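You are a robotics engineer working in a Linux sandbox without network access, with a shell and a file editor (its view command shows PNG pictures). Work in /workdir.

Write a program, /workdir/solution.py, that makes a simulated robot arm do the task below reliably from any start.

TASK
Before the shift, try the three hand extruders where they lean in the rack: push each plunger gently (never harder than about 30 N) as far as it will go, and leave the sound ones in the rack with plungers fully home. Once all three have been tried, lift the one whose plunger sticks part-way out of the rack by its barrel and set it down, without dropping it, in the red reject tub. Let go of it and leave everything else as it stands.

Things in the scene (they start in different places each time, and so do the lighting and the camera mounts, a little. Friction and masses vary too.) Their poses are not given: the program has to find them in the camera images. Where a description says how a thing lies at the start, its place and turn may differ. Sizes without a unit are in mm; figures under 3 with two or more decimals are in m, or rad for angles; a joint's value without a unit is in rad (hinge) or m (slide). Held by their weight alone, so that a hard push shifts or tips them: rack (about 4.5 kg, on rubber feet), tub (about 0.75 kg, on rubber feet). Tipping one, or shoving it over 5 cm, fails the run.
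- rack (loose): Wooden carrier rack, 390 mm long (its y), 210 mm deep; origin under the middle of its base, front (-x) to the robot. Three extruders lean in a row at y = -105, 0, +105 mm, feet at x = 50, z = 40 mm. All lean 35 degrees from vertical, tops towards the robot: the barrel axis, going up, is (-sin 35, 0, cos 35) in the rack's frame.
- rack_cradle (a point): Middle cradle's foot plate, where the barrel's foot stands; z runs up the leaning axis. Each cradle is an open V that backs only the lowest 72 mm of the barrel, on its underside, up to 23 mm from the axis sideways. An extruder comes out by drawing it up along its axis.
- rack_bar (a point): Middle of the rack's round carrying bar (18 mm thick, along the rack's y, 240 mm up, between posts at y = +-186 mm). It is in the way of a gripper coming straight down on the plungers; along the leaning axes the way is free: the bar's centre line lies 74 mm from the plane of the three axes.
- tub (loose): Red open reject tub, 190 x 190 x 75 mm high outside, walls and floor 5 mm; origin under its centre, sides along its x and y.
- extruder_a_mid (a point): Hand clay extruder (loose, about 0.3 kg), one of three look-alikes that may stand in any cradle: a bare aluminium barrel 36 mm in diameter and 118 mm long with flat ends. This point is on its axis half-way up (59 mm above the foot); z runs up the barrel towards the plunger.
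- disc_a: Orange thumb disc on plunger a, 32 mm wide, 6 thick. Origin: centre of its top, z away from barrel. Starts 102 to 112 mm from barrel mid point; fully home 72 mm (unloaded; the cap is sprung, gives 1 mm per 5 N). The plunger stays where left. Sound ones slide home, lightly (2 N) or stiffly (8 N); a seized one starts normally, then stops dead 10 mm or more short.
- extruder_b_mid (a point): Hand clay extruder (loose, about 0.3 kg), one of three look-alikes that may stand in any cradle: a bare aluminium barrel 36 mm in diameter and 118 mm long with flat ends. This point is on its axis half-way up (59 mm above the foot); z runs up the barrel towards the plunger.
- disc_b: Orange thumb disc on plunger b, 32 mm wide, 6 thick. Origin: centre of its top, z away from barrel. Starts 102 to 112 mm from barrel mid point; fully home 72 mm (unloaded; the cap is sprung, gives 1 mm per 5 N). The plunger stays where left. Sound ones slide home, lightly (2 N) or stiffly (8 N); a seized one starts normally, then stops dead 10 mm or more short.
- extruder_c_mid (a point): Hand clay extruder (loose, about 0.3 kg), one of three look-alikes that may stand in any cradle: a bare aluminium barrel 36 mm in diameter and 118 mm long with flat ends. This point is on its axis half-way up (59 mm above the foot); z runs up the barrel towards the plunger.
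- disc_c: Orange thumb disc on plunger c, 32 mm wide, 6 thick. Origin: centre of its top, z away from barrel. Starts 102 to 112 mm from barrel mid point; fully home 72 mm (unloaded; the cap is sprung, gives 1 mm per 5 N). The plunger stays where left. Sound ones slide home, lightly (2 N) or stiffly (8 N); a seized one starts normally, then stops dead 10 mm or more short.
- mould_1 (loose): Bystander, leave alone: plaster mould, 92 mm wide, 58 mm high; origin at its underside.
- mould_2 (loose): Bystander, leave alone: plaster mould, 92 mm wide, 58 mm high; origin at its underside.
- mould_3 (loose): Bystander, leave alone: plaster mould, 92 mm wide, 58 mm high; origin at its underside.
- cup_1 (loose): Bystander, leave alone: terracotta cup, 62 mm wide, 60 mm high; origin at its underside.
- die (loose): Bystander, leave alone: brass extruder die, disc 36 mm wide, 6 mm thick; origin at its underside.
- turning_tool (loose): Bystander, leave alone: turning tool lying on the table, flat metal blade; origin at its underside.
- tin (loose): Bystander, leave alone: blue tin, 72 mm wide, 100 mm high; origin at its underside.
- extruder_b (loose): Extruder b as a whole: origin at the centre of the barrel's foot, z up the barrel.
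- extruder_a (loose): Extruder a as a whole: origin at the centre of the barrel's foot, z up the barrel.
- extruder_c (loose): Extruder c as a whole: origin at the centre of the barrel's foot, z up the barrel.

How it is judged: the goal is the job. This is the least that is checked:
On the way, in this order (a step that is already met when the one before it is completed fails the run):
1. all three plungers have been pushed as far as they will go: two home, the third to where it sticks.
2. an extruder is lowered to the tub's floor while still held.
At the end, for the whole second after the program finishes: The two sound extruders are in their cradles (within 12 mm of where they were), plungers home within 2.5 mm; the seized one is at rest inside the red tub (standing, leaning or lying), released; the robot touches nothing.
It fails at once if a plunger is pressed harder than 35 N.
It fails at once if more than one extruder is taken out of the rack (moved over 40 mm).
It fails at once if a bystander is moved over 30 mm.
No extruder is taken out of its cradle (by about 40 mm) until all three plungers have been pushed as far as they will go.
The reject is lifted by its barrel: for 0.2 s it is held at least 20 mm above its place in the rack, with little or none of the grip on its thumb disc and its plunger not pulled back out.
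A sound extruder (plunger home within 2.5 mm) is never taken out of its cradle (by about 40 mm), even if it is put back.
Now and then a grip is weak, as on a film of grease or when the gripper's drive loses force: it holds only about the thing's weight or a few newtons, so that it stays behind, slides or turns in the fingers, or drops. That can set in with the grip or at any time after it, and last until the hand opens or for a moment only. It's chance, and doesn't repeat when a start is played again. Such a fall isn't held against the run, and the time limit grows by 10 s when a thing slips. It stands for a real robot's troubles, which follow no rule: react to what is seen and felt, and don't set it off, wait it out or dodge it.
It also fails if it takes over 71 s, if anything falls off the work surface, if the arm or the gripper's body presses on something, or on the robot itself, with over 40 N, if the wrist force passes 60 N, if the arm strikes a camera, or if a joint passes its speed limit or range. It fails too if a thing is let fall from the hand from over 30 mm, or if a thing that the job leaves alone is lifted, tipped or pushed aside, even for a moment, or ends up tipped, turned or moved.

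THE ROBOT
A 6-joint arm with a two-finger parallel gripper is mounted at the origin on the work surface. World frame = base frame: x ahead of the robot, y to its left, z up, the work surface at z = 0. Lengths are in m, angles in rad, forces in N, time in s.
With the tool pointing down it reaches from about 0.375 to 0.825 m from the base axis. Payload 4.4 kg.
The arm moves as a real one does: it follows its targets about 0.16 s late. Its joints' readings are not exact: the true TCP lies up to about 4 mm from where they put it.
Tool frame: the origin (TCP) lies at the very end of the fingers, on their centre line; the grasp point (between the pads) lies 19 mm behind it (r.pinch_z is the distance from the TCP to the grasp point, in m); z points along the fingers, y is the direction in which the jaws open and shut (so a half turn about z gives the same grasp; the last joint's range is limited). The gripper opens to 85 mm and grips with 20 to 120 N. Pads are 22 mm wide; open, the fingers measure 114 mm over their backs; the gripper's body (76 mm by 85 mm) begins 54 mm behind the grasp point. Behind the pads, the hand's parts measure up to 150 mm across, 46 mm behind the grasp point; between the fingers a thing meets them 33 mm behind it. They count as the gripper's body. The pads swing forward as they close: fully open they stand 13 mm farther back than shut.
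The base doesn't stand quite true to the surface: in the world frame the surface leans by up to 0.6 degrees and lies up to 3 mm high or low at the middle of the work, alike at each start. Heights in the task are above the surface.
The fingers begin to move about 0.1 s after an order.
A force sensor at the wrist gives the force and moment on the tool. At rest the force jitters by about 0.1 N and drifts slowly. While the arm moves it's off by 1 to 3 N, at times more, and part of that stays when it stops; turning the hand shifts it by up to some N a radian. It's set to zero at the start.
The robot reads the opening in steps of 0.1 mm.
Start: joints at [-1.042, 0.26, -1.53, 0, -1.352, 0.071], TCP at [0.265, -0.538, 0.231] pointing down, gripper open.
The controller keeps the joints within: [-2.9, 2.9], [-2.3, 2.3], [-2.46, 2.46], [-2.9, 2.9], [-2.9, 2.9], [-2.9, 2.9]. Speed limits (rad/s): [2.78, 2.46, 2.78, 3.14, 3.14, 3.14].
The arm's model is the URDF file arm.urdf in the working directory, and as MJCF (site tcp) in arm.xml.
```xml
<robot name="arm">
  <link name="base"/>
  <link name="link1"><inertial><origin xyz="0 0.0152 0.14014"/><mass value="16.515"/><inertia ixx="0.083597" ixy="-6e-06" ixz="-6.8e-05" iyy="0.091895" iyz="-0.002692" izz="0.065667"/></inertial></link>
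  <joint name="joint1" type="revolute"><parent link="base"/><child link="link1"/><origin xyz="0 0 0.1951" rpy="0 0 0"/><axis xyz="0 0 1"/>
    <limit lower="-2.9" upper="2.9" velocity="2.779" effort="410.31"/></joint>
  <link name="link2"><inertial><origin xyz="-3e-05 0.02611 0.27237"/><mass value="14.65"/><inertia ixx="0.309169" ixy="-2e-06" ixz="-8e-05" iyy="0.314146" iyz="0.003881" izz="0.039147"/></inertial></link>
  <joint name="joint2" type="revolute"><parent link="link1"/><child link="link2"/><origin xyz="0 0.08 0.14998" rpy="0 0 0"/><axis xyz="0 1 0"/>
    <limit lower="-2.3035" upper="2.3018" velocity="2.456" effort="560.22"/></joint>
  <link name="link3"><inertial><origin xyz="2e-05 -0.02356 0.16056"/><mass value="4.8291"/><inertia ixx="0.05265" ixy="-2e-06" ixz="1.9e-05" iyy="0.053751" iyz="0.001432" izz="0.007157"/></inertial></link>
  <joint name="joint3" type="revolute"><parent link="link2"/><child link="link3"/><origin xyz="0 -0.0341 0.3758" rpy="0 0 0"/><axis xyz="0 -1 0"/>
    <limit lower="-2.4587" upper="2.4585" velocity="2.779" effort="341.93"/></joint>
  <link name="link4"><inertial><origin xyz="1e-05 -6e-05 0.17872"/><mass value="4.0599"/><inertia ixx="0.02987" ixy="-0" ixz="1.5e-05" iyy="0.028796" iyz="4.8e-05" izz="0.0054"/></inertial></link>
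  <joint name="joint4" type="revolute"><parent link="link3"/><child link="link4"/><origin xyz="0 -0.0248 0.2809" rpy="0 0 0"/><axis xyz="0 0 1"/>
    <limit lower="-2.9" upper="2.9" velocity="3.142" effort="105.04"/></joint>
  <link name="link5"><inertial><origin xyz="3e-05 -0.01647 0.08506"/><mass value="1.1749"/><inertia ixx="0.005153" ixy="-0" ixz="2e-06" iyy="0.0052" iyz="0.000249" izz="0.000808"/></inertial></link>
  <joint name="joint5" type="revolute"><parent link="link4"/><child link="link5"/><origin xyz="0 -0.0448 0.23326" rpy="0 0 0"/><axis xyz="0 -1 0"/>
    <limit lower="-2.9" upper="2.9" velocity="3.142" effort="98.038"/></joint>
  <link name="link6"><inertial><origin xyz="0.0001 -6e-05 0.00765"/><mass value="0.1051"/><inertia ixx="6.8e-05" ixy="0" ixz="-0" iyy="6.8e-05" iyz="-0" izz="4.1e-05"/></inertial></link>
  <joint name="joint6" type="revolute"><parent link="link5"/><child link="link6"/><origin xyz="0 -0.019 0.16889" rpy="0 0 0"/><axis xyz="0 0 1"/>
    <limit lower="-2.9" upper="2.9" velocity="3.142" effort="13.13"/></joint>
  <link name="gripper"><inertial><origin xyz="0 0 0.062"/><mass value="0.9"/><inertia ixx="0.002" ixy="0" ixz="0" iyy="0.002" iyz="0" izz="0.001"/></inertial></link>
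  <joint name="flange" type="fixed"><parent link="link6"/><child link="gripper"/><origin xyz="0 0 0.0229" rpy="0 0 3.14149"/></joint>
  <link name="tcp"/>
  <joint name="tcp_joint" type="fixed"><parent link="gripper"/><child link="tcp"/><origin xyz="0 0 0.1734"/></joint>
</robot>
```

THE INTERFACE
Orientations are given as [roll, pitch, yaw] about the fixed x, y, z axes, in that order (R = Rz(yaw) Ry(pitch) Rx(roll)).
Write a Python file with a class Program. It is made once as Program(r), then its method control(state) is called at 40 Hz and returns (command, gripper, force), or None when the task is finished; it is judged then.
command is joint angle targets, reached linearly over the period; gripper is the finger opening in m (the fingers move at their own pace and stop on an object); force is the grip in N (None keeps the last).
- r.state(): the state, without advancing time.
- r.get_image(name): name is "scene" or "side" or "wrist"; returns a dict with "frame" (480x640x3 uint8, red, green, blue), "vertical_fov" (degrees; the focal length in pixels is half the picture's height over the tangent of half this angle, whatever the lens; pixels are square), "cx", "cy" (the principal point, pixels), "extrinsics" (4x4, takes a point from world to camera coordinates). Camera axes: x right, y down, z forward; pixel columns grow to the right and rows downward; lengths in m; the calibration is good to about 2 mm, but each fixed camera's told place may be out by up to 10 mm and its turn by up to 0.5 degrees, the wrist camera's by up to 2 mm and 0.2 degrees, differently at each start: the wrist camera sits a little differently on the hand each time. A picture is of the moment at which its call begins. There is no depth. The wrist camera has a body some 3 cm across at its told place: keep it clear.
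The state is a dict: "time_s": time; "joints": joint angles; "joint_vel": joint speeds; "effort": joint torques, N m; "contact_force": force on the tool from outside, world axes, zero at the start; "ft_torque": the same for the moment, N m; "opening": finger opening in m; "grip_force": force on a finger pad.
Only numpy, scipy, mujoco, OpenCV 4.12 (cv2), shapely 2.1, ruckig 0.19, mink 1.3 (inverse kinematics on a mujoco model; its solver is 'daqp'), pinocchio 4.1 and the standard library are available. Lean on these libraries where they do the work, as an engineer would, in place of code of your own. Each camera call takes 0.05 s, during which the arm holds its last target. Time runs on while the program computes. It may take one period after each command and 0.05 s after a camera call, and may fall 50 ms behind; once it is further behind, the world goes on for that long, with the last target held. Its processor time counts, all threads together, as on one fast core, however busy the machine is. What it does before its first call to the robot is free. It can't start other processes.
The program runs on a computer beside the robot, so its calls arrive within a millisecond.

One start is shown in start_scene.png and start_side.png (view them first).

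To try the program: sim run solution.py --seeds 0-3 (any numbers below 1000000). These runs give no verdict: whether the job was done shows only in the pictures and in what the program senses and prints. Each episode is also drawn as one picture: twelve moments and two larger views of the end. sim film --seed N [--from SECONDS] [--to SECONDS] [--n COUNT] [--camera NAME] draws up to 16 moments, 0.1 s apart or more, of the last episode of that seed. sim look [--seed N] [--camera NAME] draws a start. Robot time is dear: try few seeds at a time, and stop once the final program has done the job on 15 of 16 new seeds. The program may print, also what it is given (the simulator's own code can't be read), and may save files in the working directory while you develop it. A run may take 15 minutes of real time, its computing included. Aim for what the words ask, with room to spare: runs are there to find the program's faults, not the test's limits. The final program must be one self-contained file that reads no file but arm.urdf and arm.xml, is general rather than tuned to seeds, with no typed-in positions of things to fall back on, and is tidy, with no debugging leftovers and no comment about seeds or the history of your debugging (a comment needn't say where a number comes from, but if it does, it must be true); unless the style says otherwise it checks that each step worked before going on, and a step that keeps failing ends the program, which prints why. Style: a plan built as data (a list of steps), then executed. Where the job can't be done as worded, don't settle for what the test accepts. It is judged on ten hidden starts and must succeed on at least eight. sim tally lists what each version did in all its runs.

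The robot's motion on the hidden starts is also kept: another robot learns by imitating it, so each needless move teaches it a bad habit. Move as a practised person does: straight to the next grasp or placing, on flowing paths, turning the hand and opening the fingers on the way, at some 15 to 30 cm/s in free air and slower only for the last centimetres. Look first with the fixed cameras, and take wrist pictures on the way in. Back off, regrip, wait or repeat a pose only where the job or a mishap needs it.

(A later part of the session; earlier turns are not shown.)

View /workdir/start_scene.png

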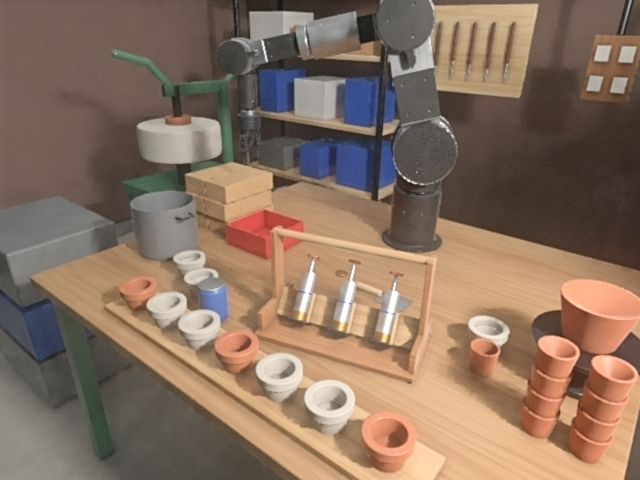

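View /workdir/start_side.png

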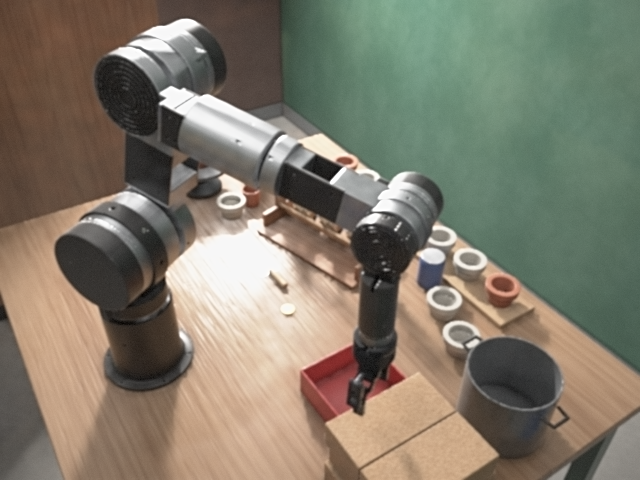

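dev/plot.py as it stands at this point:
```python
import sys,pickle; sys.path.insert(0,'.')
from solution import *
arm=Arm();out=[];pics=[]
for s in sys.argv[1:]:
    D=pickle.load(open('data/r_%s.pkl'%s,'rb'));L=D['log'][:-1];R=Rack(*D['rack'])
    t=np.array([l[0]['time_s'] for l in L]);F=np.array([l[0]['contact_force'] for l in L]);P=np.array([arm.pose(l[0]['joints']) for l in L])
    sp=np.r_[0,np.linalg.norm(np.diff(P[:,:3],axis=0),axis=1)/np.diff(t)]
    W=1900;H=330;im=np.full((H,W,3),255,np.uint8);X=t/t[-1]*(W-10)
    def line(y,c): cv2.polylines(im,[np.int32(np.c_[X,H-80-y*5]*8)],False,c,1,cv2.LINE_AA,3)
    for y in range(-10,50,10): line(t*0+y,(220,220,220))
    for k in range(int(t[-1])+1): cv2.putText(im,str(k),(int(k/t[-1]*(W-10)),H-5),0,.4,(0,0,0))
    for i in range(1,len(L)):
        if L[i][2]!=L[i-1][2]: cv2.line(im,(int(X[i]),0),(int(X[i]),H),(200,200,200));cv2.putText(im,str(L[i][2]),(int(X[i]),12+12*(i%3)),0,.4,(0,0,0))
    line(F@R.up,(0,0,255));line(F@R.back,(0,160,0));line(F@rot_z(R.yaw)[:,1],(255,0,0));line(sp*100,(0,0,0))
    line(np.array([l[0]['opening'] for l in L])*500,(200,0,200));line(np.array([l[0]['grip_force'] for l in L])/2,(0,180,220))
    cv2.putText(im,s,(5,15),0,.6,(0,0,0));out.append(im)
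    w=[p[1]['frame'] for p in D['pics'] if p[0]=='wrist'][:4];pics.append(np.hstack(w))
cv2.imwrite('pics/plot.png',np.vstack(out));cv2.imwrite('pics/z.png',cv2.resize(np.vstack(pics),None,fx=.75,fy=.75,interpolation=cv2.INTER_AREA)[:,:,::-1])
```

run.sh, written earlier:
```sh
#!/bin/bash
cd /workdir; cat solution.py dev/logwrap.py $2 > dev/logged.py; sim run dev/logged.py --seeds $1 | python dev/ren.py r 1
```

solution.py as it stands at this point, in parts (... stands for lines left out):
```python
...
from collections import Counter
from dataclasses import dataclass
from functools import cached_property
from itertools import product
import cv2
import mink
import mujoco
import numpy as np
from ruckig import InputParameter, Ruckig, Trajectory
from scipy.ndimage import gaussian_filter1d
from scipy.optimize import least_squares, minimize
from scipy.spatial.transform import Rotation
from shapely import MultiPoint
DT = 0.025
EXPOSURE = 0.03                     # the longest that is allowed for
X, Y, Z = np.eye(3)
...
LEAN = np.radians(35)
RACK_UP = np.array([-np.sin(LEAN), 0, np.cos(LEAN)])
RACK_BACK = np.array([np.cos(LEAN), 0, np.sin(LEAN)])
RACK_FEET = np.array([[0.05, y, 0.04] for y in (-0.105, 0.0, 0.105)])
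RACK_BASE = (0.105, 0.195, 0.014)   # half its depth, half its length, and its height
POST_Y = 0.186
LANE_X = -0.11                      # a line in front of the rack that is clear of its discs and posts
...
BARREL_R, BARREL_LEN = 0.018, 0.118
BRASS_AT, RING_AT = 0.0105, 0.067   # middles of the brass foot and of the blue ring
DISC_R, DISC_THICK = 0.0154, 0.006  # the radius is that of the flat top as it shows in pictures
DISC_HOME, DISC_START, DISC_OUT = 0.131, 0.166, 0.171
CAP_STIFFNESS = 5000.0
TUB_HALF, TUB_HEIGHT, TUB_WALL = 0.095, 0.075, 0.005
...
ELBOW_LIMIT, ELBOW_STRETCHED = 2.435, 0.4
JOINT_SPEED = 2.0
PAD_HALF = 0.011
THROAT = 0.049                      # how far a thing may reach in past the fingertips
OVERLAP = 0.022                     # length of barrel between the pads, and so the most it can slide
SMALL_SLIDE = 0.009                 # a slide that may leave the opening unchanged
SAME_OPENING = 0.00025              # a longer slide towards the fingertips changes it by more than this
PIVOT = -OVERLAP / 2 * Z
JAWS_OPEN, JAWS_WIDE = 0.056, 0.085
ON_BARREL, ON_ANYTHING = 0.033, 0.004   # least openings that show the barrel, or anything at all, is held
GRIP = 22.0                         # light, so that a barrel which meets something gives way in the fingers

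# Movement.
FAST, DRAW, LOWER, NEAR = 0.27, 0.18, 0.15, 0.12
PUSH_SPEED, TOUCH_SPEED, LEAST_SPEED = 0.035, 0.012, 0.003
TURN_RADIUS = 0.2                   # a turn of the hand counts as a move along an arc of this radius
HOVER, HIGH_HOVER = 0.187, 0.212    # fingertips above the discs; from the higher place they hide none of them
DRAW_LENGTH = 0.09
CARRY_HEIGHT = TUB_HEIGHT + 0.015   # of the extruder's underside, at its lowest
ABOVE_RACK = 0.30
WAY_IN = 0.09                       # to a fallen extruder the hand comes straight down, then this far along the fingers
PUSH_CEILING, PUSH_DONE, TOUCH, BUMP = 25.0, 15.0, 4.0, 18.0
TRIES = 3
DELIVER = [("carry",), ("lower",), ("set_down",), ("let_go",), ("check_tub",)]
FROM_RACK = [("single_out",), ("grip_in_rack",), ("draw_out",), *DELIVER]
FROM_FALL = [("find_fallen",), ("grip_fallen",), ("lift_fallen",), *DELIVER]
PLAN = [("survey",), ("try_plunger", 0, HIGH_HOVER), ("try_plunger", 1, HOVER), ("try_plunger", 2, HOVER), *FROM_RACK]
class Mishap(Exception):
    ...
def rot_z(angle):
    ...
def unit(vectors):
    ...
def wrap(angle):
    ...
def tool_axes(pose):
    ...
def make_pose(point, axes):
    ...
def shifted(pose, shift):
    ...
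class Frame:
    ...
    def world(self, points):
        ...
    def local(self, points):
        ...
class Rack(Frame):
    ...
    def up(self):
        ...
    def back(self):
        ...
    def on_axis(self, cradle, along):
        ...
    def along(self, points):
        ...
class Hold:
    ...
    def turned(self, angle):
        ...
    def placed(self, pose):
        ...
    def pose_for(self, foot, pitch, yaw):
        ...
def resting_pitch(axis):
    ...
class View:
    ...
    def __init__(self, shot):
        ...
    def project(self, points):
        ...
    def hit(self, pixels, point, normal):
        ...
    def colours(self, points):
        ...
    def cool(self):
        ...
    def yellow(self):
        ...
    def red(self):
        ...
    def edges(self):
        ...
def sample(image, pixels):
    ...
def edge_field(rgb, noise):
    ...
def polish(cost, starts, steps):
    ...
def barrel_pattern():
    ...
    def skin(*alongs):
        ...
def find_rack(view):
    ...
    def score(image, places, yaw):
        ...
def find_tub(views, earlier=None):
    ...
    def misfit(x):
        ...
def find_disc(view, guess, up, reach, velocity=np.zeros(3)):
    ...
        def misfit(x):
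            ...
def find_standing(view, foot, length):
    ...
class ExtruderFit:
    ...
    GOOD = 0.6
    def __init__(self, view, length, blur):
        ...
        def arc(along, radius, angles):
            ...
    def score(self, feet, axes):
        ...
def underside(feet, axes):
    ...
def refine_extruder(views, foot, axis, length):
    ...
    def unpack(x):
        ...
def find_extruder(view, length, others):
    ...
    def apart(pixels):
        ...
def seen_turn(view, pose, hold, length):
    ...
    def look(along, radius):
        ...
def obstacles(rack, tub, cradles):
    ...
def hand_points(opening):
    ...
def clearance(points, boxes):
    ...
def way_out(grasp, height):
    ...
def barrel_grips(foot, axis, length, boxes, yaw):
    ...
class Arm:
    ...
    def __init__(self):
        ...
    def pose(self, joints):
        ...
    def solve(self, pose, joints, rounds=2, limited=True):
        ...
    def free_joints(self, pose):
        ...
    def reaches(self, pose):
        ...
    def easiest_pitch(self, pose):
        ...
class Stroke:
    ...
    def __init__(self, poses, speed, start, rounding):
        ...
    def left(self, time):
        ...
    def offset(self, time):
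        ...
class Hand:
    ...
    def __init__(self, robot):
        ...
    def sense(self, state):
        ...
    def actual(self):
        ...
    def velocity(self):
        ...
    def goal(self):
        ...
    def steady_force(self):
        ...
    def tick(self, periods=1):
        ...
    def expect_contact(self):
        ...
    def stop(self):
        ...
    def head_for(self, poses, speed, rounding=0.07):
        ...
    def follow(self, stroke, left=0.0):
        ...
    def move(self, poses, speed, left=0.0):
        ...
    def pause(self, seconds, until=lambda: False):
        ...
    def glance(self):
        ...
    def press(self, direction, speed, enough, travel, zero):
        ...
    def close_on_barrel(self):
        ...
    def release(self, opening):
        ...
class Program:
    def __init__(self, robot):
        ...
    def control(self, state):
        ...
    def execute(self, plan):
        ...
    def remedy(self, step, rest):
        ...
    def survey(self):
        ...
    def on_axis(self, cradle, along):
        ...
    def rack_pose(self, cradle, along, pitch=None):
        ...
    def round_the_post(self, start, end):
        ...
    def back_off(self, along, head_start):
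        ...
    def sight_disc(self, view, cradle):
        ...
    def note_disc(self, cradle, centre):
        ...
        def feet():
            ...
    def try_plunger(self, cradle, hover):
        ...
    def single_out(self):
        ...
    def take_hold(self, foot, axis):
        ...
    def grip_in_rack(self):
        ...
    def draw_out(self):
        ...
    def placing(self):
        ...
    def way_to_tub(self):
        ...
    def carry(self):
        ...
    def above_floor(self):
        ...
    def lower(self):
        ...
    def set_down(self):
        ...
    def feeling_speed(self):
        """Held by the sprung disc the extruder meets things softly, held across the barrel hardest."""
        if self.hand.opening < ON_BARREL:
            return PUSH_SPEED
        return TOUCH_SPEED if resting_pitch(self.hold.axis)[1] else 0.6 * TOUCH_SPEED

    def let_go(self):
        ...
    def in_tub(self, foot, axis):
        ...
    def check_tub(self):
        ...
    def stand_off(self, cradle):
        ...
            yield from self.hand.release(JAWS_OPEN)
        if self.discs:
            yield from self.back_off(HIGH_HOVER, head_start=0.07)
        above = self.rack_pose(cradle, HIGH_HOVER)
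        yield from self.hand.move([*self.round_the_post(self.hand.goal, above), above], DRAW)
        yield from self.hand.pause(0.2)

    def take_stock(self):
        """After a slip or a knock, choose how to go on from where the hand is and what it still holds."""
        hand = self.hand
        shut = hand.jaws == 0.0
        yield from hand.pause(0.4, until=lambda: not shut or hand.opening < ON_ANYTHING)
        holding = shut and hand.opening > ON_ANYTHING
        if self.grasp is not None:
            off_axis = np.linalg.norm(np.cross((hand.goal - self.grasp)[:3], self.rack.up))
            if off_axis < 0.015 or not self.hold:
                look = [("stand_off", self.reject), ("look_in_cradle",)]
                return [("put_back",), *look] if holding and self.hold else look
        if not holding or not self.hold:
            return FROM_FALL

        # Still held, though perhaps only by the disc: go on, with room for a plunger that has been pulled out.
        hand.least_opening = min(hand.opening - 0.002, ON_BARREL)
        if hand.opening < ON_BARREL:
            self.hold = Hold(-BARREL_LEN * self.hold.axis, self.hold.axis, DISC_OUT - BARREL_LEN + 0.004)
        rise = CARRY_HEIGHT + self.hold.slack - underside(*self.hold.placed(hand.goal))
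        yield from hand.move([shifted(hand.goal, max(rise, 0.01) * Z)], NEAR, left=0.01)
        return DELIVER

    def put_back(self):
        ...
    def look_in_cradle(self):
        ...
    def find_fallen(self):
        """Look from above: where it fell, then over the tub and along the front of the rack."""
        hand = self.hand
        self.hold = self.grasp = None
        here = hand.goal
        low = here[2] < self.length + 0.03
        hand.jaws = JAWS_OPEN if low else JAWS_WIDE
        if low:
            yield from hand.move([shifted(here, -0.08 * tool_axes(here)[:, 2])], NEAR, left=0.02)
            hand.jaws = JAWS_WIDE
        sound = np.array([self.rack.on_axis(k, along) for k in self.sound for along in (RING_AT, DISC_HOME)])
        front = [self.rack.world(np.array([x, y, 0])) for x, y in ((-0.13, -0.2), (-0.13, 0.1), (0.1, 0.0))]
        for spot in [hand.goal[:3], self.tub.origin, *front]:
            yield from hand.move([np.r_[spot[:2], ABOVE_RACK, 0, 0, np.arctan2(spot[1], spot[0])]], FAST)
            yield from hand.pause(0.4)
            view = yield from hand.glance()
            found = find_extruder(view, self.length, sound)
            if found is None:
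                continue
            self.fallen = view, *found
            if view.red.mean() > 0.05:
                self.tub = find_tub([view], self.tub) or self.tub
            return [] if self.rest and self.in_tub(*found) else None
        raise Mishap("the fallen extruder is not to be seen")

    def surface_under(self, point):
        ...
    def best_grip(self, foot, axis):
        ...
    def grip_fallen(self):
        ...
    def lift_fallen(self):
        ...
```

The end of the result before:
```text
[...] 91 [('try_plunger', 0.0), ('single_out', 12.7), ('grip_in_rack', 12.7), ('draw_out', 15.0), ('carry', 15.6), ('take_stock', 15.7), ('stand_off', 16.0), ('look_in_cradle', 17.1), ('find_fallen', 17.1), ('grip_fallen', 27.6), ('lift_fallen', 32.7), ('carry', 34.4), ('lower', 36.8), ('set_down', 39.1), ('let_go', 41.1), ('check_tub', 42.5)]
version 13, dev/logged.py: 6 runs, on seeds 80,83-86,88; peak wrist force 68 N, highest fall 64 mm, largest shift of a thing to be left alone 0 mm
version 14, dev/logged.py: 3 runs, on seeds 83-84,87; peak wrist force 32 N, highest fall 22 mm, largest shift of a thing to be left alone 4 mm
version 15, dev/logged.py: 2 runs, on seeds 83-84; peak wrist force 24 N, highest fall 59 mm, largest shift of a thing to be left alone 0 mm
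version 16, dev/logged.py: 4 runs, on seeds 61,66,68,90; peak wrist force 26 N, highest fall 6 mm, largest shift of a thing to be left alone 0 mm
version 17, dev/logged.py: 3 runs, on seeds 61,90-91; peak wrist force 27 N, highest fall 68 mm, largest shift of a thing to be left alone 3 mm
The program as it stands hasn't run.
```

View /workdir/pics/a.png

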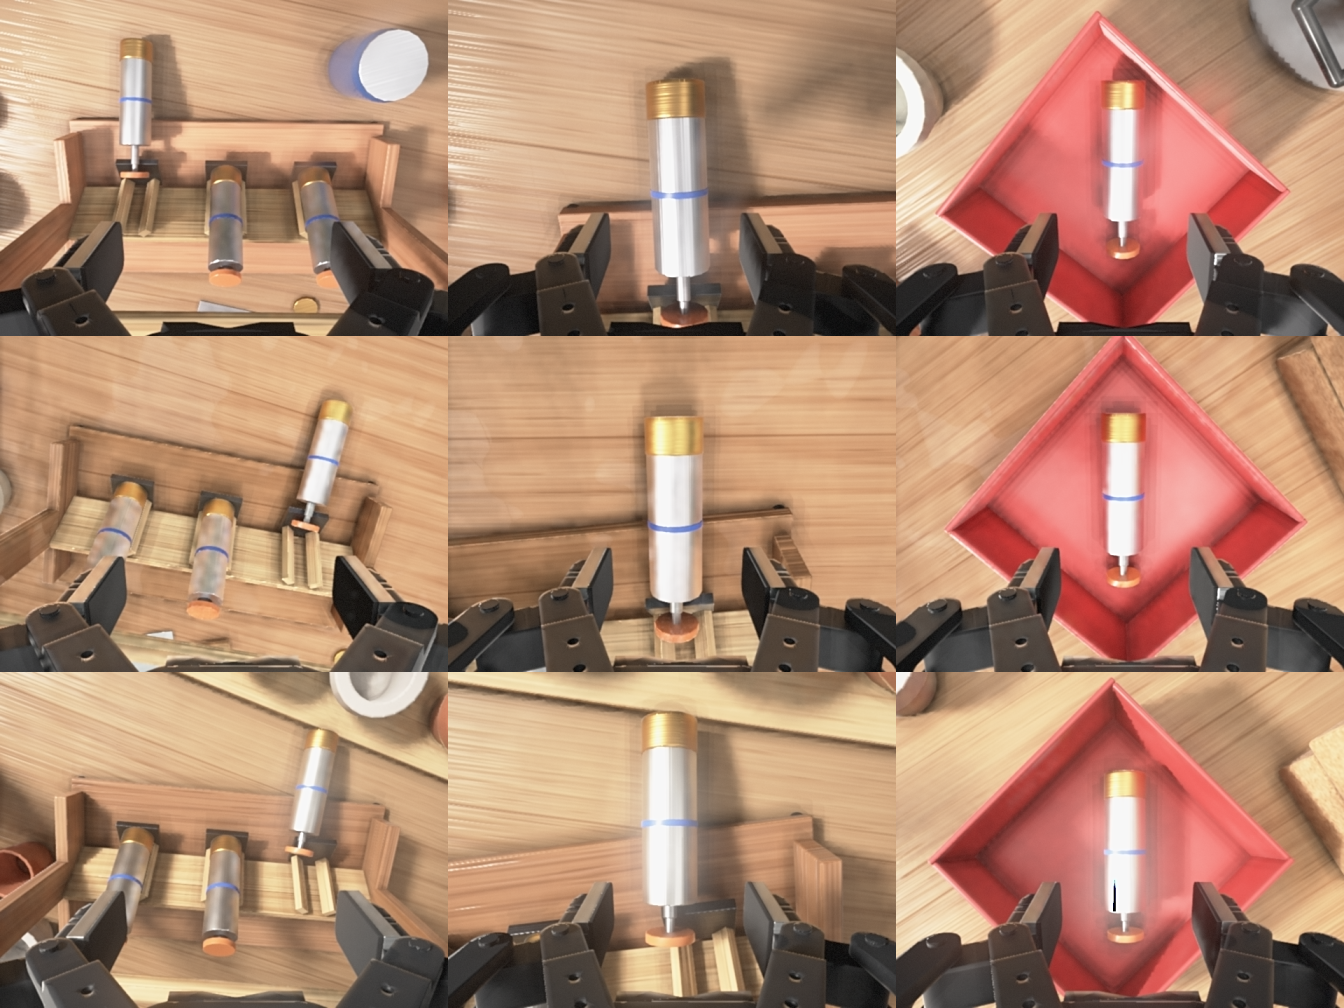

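```bash
cd /workdir && python - <<'E'
s=open('solution.py').read()
def rep(a,b):
    global s
    assert s.count(a)==1,(s.count(a),a)
    s=s.replace(a,b)
rep('''        if self.grasp is not None:
            off_axis = np.linalg.norm(np.cross((hand.goal - self.grasp)[:3], self.rack.up))
            if off_axis < 0.015 or not self.hold:
                look = [("stand_off", self.reject), ("look_in_cradle",)]
                return [("put_back",), *look] if holding and self.hold else look
''','''        if self.grasp is not None and (self.over_cradle() or not self.hold):
            look = [("stand_off", self.reject), ("look_in_cradle",)]
            return [("put_back",), *look] if holding and self.hold else look
''')
rep('''    def take_stock(self):''','''    def over_cradle(self):
        """Whether the hand is still on the axis of the reject's cradle."""
        return np.linalg.norm(np.cross(self.hand.goal[:3] - self.stops[self.reject], self.rack.up)) < 0.015

    def take_stock(self):''')
a=s.index('        """Look from above: where it fell');b=s.index("            yield from hand.pause(0.4)\n")
s=s[:a]+'''        """Look from above, the likeliest place first: one that is lost over its cradle slides out behind the rack."""
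        def above(point):
            return np.r_[point[:2], ABOVE_RACK, 0, 0, np.arctan2(point[1], point[0])]

        hand, here = self.hand, self.hand.goal
        self.hold = self.grasp = None
        round_rack = np.array([[0.1, RACK_FEET[self.reject, 1], 0], [-0.13, 0.1, 0], [-0.13, -0.2, 0]])
        spots = [*self.rack.world(round_rack), self.tub.origin]
        if not self.over_cradle():
            spots = [here, *spots[::-1]]
        if here[2] < self.length + 0.03:
            hand.jaws = JAWS_OPEN
            yield from hand.move([shifted(here, -0.08 * tool_axes(here)[:, 2])], NEAR, left=0.02)
        hand.jaws = JAWS_WIDE
        sound = np.array([self.rack.on_axis(k, along) for k in self.sound for along in (RING_AT, DISC_HOME)])
        for spot in spots:
            yield from hand.move([above(hand.goal), above(spot)], FAST)
'''+s[b:]
open('solution.py','w').write(s)
E
cat > dev/skew.py <<'E'

_P2=Program
class Program(_P2):
    """dev only: make the believed hold wrong by a turn, which the look on the way has to find"""
    def draw_out(s):
        yield from super().draw_out()
        s.hold=s.hold.turned(-.25)
E
dev/run.sh 90 dev/turn.py; dev/run.sh 92 dev/skew.py; dev/run.sh 93,94 dev/drop.py
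```

```text
seed 90: ran (33.47 s, 1.3 s of it while the program computed)
  peaks (forces smoothed over 0.04 s; joint_speed as a share of its limit): {'wrist_N': 21.2, 'joint_speed': 0.46}
  printed:
    The plungers stop [11.3 -0.4  0.4] mm short of home.
    14.1 s, carry: the extruder slipped from the fingers
    Done: the extruder from cradle 1 is in the tub.
seed 90 drawn, picture: /workdir/pics/film_112_90.png
1 run
seed 92: ran (19.85 s, 0.1 s of it while the program computed)
  peaks (forces smoothed over 0.04 s; joint_speed as a share of its limit): {'wrist_N': 21.92, 'joint_speed': 0.42}
  printed:
    The plungers stop [12.  -0.4  0.4] mm short of home.
    The extruder has turned 11 degrees in the fingers; setting it upright.
    Done: the extruder from cradle 1 is in the tub.
seed 92 drawn, picture: /workdir/pics/film_113_92.png
1 run
seed 93: ran (31.8 s, 1.35 s of it while the program computed)
  peaks (forces smoothed over 0.04 s; joint_speed as a share of its limit): {'wrist_N': 27.18, 'joint_speed': 0.34}
  printed:
    The plungers stop [ 0.5 -0.5 12.5] mm short of home.
    inject at +1.89
    14.7 s, carry: the extruder slipped from the fingers
    Done: the extruder from cradle 3 is in the tub.
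seed 94: ran (22.37 s, 2.25 s of it while the program computed)
  peaks (forces smoothed over 0.04 s; joint_speed as a share of its limit): {'wrist_N': 22.65, 'joint_speed': 0.36}
  printed:
    The plungers stop [ 0.3 11.8 -0.3] mm short of home.
    inject at +1.92
    16.2 s, carry: the extruder slipped from the fingers
    17.7 s, grip_fallen: there is no room to grip the fallen extruder
    19.0 s, grip_fallen: there is no room to grip the fallen extruder
    20.3 s, grip_fallen: there is no room to grip the fallen extruder
    Giving up: grip_fallen has failed 3 times.
seed 93 drawn, picture: /workdir/pics/film_115_93.png
seed 94 drawn, picture: /workdir/pics/film_115_94.png
2 run
```

```bash
cd /workdir && python - <<'E'
import pickle,cv2,numpy as np
from solution import *
d=pickle.load(open('data/r_94.pkl','rb'))
p=[x for x in d['pics'] if x[3]=='find_fallen']
R=Rack(*d['rack']);T=Frame(*d['tub']);snd=[k for k in range(3) if k!=d['reject']]
f=find_extruder(View(p[0][1]),d['length'],np.array([R.on_axis(k,a) for k in snd for a in(RING_AT,DISC_HOME)]))
print(f,R.local(f[0]),T.local(f[0]),np.linalg.norm(f[0][:2]),R,T)
g=barrel_grips(*f,d['length'],obstacles(R,T,snd),0);print(len(g))
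arm=Arm()
for pose,o in g[:12]: print(pose.round(3),arm.free_joints(pose).round(2),arm.reaches(pose),arm.reaches(way_out(pose,ABOVE_RACK)[-1]))
cv2.imwrite('pics/a.png',p[0][1]['frame'][:,:,::-1])
E
```

View /workdir/pics/a.png

```text
(array([ 0.47451061, -0.14441513,  0.02406177]), array([ 0.9896099 , -0.12088465, -0.07784047])) [-0.06329931 -0.21141702  0.02278361] [-0.06669111  0.20719326  0.02406177] 0.4960000462245127 Rack(origin=array([0.56347371, 0.05754904, 0.00127816]), yaw=np.float64(-0.12400612412658224)) Frame(origin=array([ 0.53488256, -0.35353705,  0.        ]), yaw=np.float64(-0.030355215050488896))
0
```

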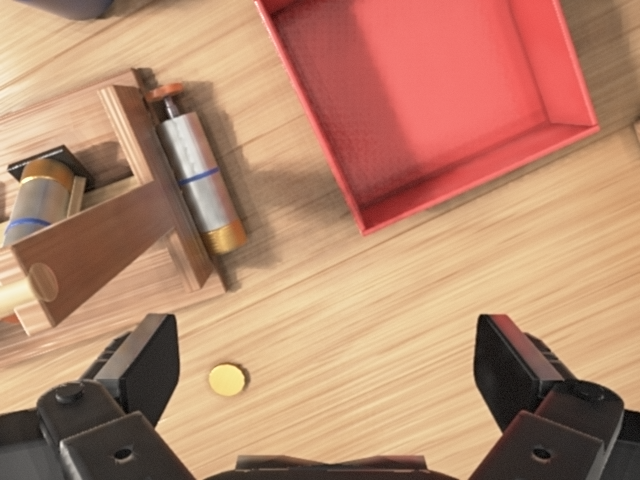

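```bash
cd /workdir && awk 'length>120{print FNR": "length}' solution.py; md5sum solution.py; sim run solution.py --seeds 100-107
```

```text
ed5f85197bb102c6686e4ffaf368d3c3  solution.py
seed 100: ran (20.87 s, 0.34 s of it while the program computed)
  peaks (forces smoothed over 0.04 s; joint_speed as a share of its limit): {'wrist_N': 24.84, 'joint_speed': 0.43}
  printed:
    The plungers stop [-0.5 11.8  0.5] mm short of home.
    Done: the extruder from cradle 2 is in the tub.
seed 101: ran (19.78 s, 0.28 s of it while the program computed)
  peaks (forces smoothed over 0.04 s; joint_speed as a share of its limit): {'wrist_N': 29.14, 'joint_speed': 0.43}
  printed:
    The plungers stop [ 0.2 11.8 -0.2] mm short of home.
    Done: the extruder from cradle 2 is in the tub.
seed 102: ran (21.33 s, 0.31 s of it while the program computed)
  peaks (forces smoothed over 0.04 s; joint_speed as a share of its limit): {'wrist_N': 22.91, 'joint_speed': 0.4}
  printed:
    The plungers stop [ 0.1 11.9 -0.1] mm short of home.
    Done: the extruder from cradle 2 is in the tub.
seed 103: ran (20.39 s, 0.27 s of it while the program computed)
  peaks (forces smoothed over 0.04 s; joint_speed as a share of its limit): {'wrist_N': 23.95, 'joint_speed': 0.38}
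  printed:
    The plungers stop [11.5 -0.4  0.4] mm short of home.
    Done: the extruder from cradle 1 is in the tub.
seed 104: ran (19.77 s, 0.14 s of it while the program computed)
  peaks (forces smoothed over 0.04 s; joint_speed as a share of its limit): {'wrist_N': 23.73, 'joint_speed': 0.44}
  printed:
    The plungers stop [-0.2  0.2 12.7] mm short of home.
    Done: the extruder from cradle 3 is in the tub.
seed 105: ran (20.62 s, 0.19 s of it while the program computed)
  peaks (forces smoothed over 0.04 s; joint_speed as a share of its limit): {'wrist_N': 21.57, 'joint_speed': 0.39}
  printed:
    The plungers stop [10.7 -0.4  0.4] mm short of home.
    Done: the extruder from cradle 1 is in the tub.
seed 106: ran (19.64 s, 0.22 s of it while the program computed)
  peaks (forces smoothed over 0.04 s; joint_speed as a share of its limit): {'wrist_N': 22.97, 'joint_speed': 0.39}
  printed:
    The plungers stop [ 0.  -0.  12.4] mm short of home.
    Done: the extruder from cradle 3 is in the tub.
seed 107: ran (20.06 s, 0.16 s of it while the program computed)
  peaks (forces smoothed over 0.04 s; joint_speed as a share of its limit): {'wrist_N': 36.52, 'joint_speed': 0.39}
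  printed:
    The plungers stop [-0.   0.  12.3] mm short of home.
    Done: the extruder from cradle 3 is in the tub.
seed 100 drawn, picture: /workdir/pics/film_123_100.png
seed 101 drawn, picture: /workdir/pics/film_123_101.png
seed 102 drawn, picture: /workdir/pics/film_123_102.png
seed 103 drawn, picture: /workdir/pics/film_123_103.png
seed 104 drawn, picture: /workdir/pics/film_123_104.png
seed 105 drawn, picture: /workdir/pics/film_123_105.png
seed 106 drawn, picture: /workdir/pics/film_123_106.png
seed 107 drawn, picture: /workdir/pics/film_123_107.png
8 run
```

```bash
cd /workdir && dev/run.sh 101,107 | grep -E "seed.*ran|peaks"; python dev/plot.py 101 107
```

View /workdir/pics/plot.png

```text
seed 101: ran (19.62 s, 0.17 s of it while the program computed)
  peaks (forces smoothed over 0.04 s; joint_speed as a share of its limit): {'wrist_N': 29.38, 'joint_speed': 0.43}
seed 107: ran (20.07 s, 0.14 s of it while the program computed)
  peaks (forces smoothed over 0.04 s; joint_speed as a share of its limit): {'wrist_N': 36.79, 'joint_speed': 0.39}
```

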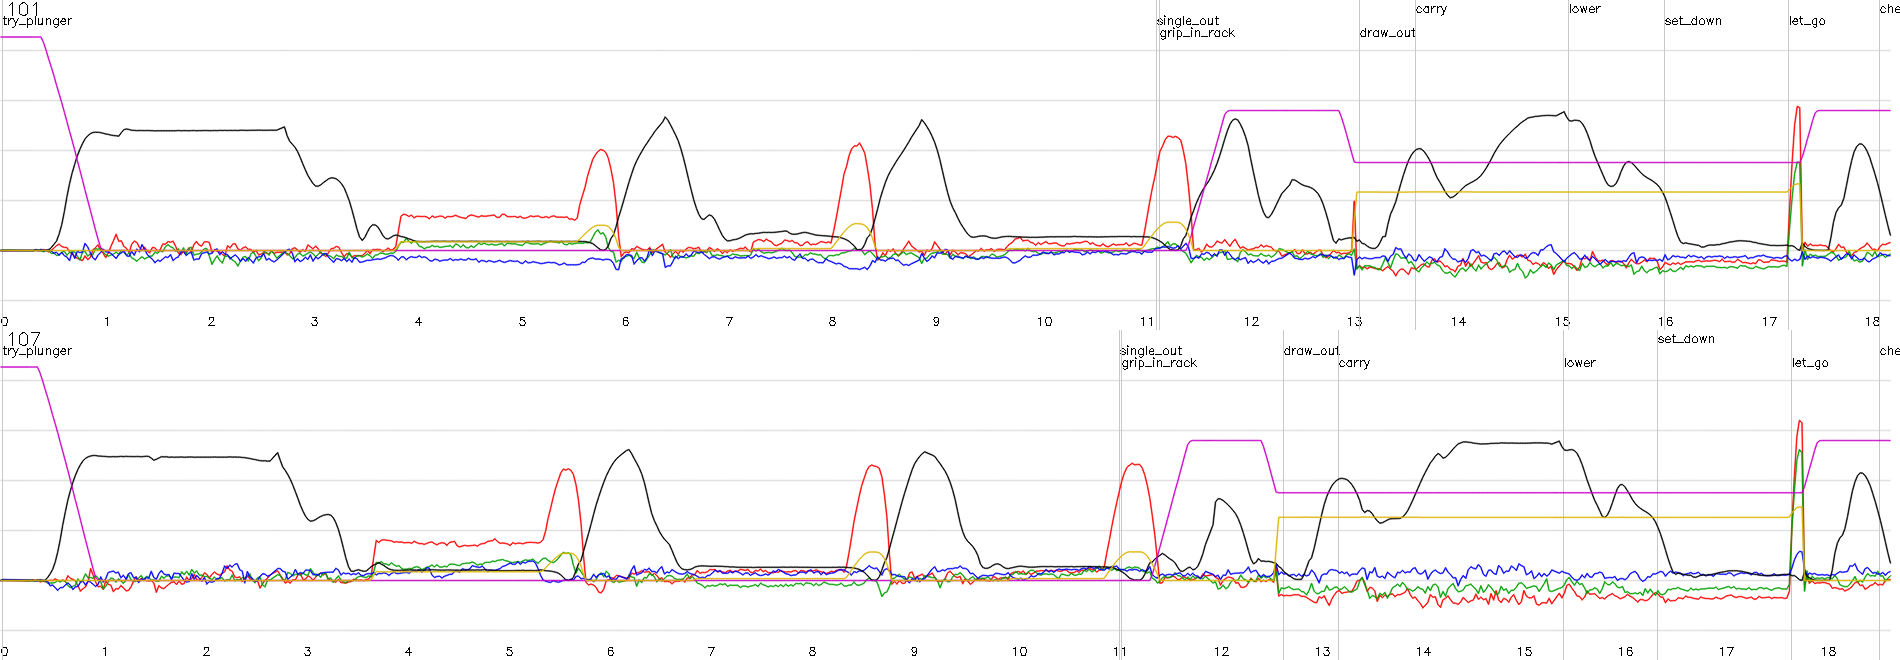

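```bash
cd /workdir && python - <<'E'
s=open('solution.py').read()
def rep(a,b):
    global s
    assert s.count(a)==1,(s.count(a),a)
    s=s.replace(a,b)
rep("0.035, 0.012, 0.003","0.035, 0.008, 0.003")
rep('''        """Held by the sprung disc the extruder meets things softly, held across the barrel hardest."""
        if self.hand.opening < ON_BARREL:
            return PUSH_SPEED
        return TOUCH_SPEED if resting_pitch(self.hold.axis)[1] else 0.6 * TOUCH_SPEED
''','''        """Held by the sprung disc the extruder meets things softly; held by the barrel, hard."""
        return PUSH_SPEED if self.hand.opening < ON_BARREL else TOUCH_SPEED
''')
open('solution.py','w').write(s)
E
md5sum solution.py; sim run solution.py --seeds 110-117 | grep -v drawn
```

```text
0d78279977014bce04d306b42d6e6ea4  solution.py
seed 110: ran (19.65 s, 0.17 s of it while the program computed)
  peaks (forces smoothed over 0.04 s; joint_speed as a share of its limit): {'wrist_N': 26.47, 'joint_speed': 0.39}
  printed:
    The plungers stop [-0.5 11.1  0.5] mm short of home.
    Done: the extruder from cradle 2 is in the tub.
seed 111: ran (20.12 s, 0.17 s of it while the program computed)
  peaks (forces smoothed over 0.04 s; joint_speed as a share of its limit): {'wrist_N': 25.68, 'joint_speed': 0.34}
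  printed:
    The plungers stop [ 0.5 -0.5 13.2] mm short of home.
    Done: the extruder from cradle 3 is in the tub.
seed 112: ran (21.17 s, 0.17 s of it while the program computed)
  peaks (forces smoothed over 0.04 s; joint_speed as a share of its limit): {'wrist_N': 27.81, 'joint_speed': 0.47}
  printed:
    The plungers stop [12.6  0.5 -0.5] mm short of home.
    Done: the extruder from cradle 1 is in the tub.
seed 113: ran (20.4 s, 0.15 s of it while the program computed)
  peaks (forces smoothed over 0.04 s; joint_speed as a share of its limit): {'wrist_N': 23.11, 'joint_speed': 0.43}
  printed:
    The plungers stop [12.   0.2 -0.2] mm short of home.
    Done: the extruder from cradle 1 is in the tub.
seed 114: ran (21.25 s, 0.12 s of it while the program computed)
  peaks (forces smoothed over 0.04 s; joint_speed as a share of its limit): {'wrist_N': 23.28, 'joint_speed': 0.4}
  printed:
    The plungers stop [ 0.6 11.1 -0.6] mm short of home.
    Done: the extruder from cradle 2 is in the tub.
seed 115: ran (20.68 s, 0.13 s of it while the program computed)
  peaks (forces smoothed over 0.04 s; joint_speed as a share of its limit): {'wrist_N': 25.72, 'joint_speed': 0.42}
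  printed:
    The plungers stop [-0.8  0.8 11.4] mm short of home.
    Done: the extruder from cradle 3 is in the tub.
seed 116: ran (21.24 s, 0.12 s of it while the program computed)
  peaks (forces smoothed over 0.04 s; joint_speed as a share of its limit): {'wrist_N': 24.68, 'joint_speed': 0.4}
  printed:
    The plungers stop [ 0.1 12.2 -0.1] mm short of home.
    Done: the extruder from cradle 2 is in the tub.
seed 117: ran (20.8 s, 0.15 s of it while the program computed)
  peaks (forces smoothed over 0.04 s; joint_speed as a share of its limit): {'wrist_N': 23.27, 'joint_speed': 0.38}
  printed:
    The plungers stop [-0.2 11.7  0.2] mm short of home.
    Done: the extruder from cradle 2 is in the tub.
8 run
```

```bash
cd /workdir && sim run solution.py --seeds 118-125 | grep -v drawn; sim tally | tail -4; python - <<'E'
import glob,cv2,numpy as np
ims=[]
for s in range(110,126):
    f=sorted(glob.glob(f'pics/film_*_{s}.png'))[-1];im=cv2.imread(f)
    t=np.hstack([cv2.resize(im[675:,:600],(300,225),interpolation=cv2.INTER_AREA),cv2.resize(im[450:675,900:][40:190,50:250],(300,225),interpolation=cv2.INTER_CUBIC)])
    cv2.putText(t,str(s),(5,215),0,.7,(0,255,255),2);ims.append(t)
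ims+= [np.zeros_like(ims[0])]*2
cv2.imwrite('pics/a.png',np.vstack([np.hstack(ims[i:i+3]) for i in range(0,18,3)]))
E
```

View /workdir/pics/a.png

```text
seed 118: ran (20.8 s, 0.17 s of it while the program computed)
  peaks (forces smoothed over 0.04 s; joint_speed as a share of its limit): {'wrist_N': 22.71, 'joint_speed': 0.44}
  printed:
    The plungers stop [-0.5  0.5 12.6] mm short of home.
    Done: the extruder from cradle 3 is in the tub.
seed 119: ran (20.96 s, 0.08 s of it while the program computed)
  peaks (forces smoothed over 0.04 s; joint_speed as a share of its limit): {'wrist_N': 22.3, 'joint_speed': 0.36}
  printed:
    The plungers stop [11.  -0.2  0.2] mm short of home.
    Done: the extruder from cradle 1 is in the tub.
seed 120: ran (21.86 s, 0.16 s of it while the program computed)
  peaks (forces smoothed over 0.04 s; joint_speed as a share of its limit): {'wrist_N': 23.24, 'joint_speed': 0.43}
  printed:
    The plungers stop [-0.6 12.1  0.6] mm short of home.
    Done: the extruder from cradle 2 is in the tub.
seed 121: ran (20.94 s, 0.17 s of it while the program computed)
  peaks (forces smoothed over 0.04 s; joint_speed as a share of its limit): {'wrist_N': 23.6, 'joint_speed': 0.42}
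  printed:
    The plungers stop [-0.3  0.3 12.8] mm short of home.
    Done: the extruder from cradle 3 is in the tub.
seed 122: ran (21.24 s, 0.14 s of it while the program computed)
  peaks (forces smoothed over 0.04 s; joint_speed as a share of its limit): {'wrist_N': 22.48, 'joint_speed': 0.43}
  printed:
    The plungers stop [-0.1  0.1 12.2] mm short of home.
    Done: the extruder from cradle 3 is in the tub.
seed 123: ran (22.17 s, 0.15 s of it while the program computed)
  peaks (forces smoothed over 0.04 s; joint_speed as a share of its limit): {'wrist_N': 22.81, 'joint_speed': 0.41}
  printed:
    The plungers stop [11.9  0.4 -0.4] mm short of home.
    Done: the extruder from cradle 1 is in the tub.
seed 124: ran (22.26 s, 0.16 s of it while the program computed)
  peaks (forces smoothed over 0.04 s; joint_speed as a share of its limit): {'wrist_N': 22.39, 'joint_speed': 0.44}
  printed:
    The plungers stop [11.8 -0.3  0.3] mm short of home.
    Done: the extruder from cradle 1 is in the tub.
seed 125: ran (19.69 s, 0.17 s of it while the program computed)
  peaks (forces smoothed over 0.04 s; joint_speed as a share of its limit): {'wrist_N': 23.16, 'joint_speed': 0.37}
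  printed:
    The plungers stop [-0.7 12.   0.7] mm short of home.
    Done: the extruder from cradle 2 is in the tub.
8 run
version 20, dev/logged.py: 2 runs, on seeds 93-94; peak wrist force 27 N, highest fall 87 mm, largest shift of a thing to be left alone 0 mm
version 21, solution.py: 8 runs, on seeds 100-107; peak wrist force 36 N, highest fall 0 mm, largest shift of a thing to be left alone 0 mm
version 22, dev/logged.py: 2 runs, on seeds 101,107; peak wrist force 37 N, highest fall 0 mm, largest shift of a thing to be left alone 0 mm
version 23, solution.py as it stands: 16 runs, on seeds 110-125; peak wrist force 28 N, highest fall 0 mm, largest shift of a thing to be left alone 0 mm
```

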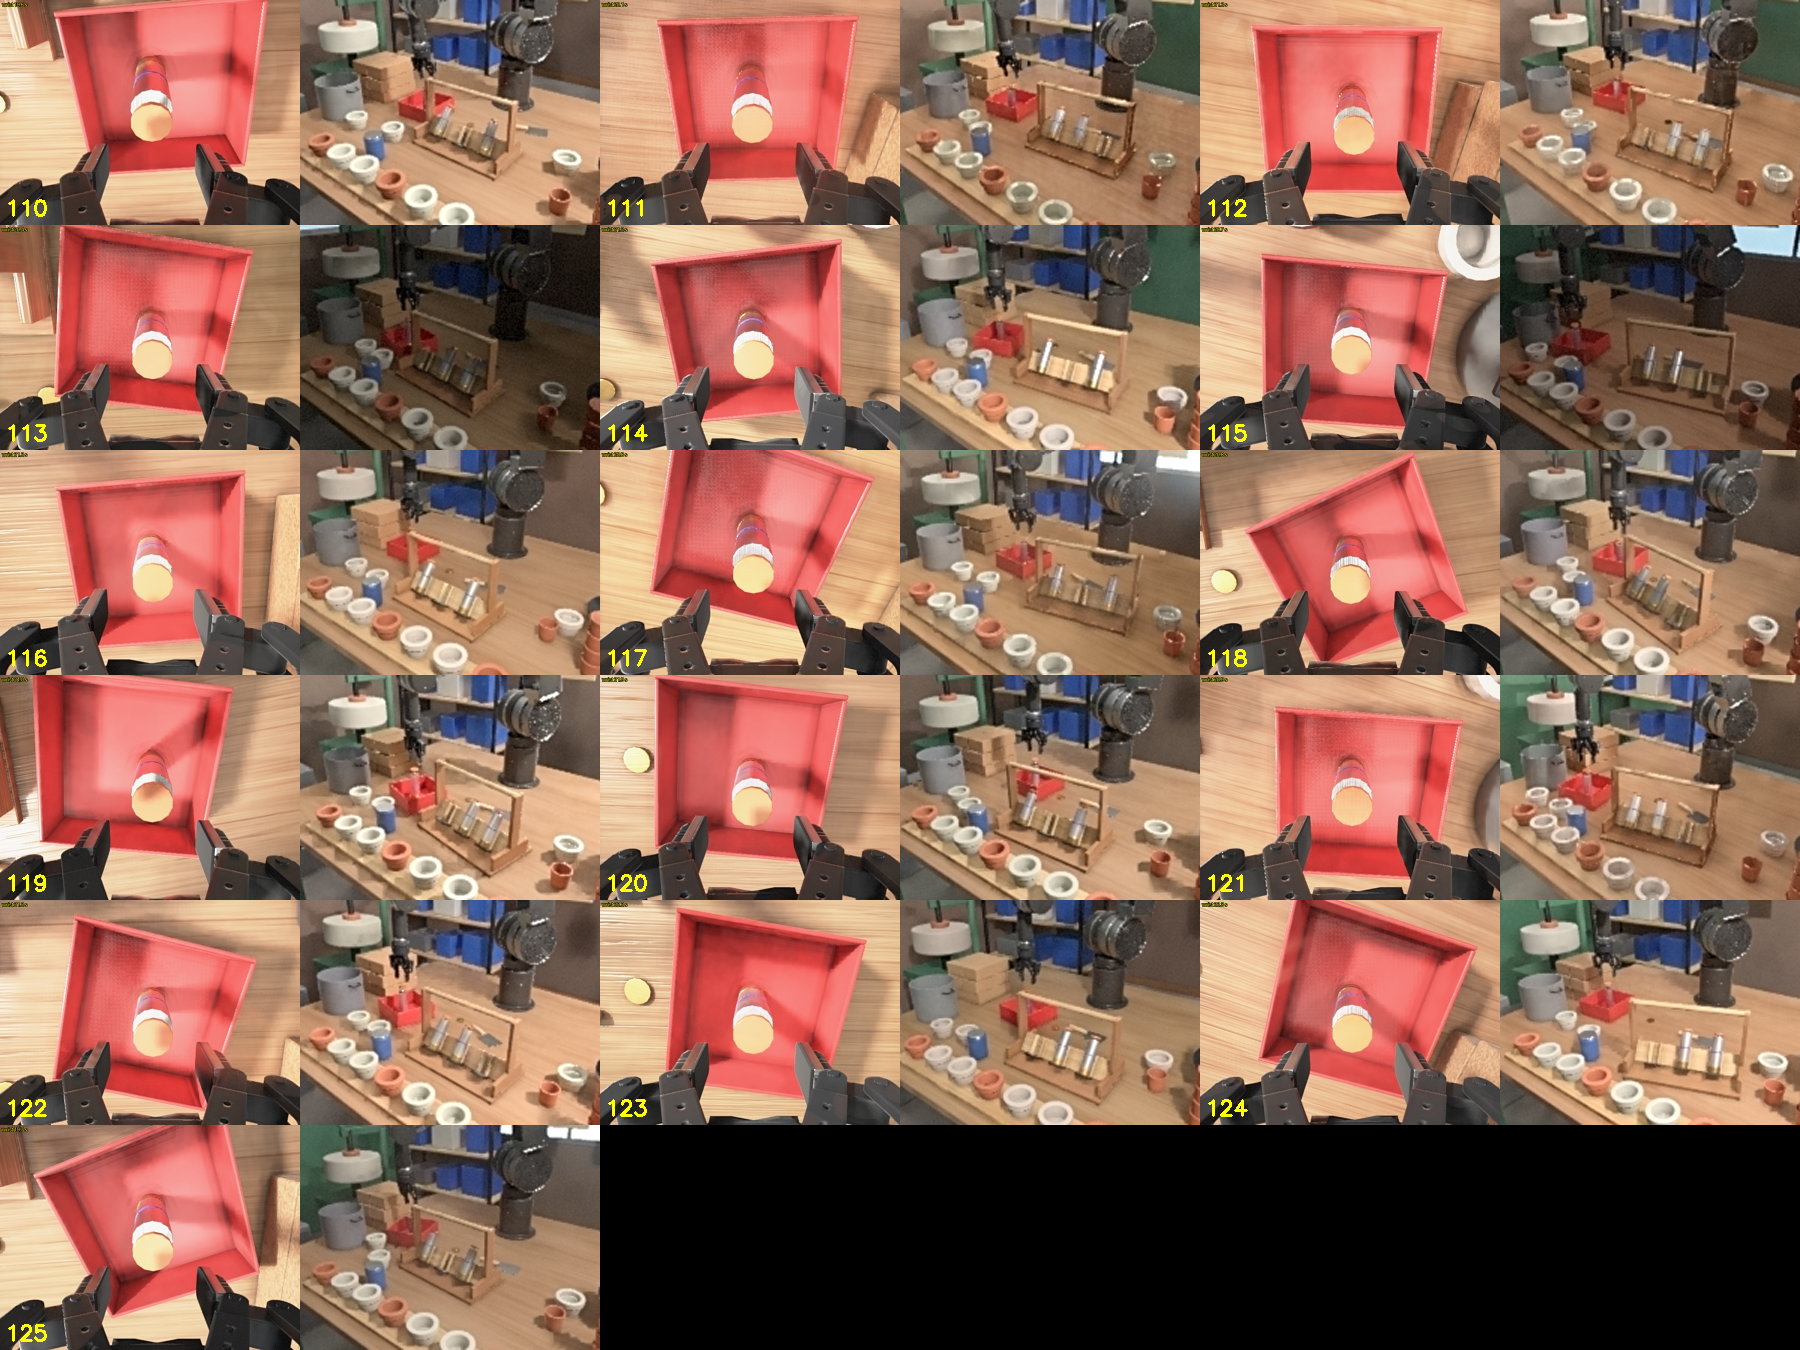

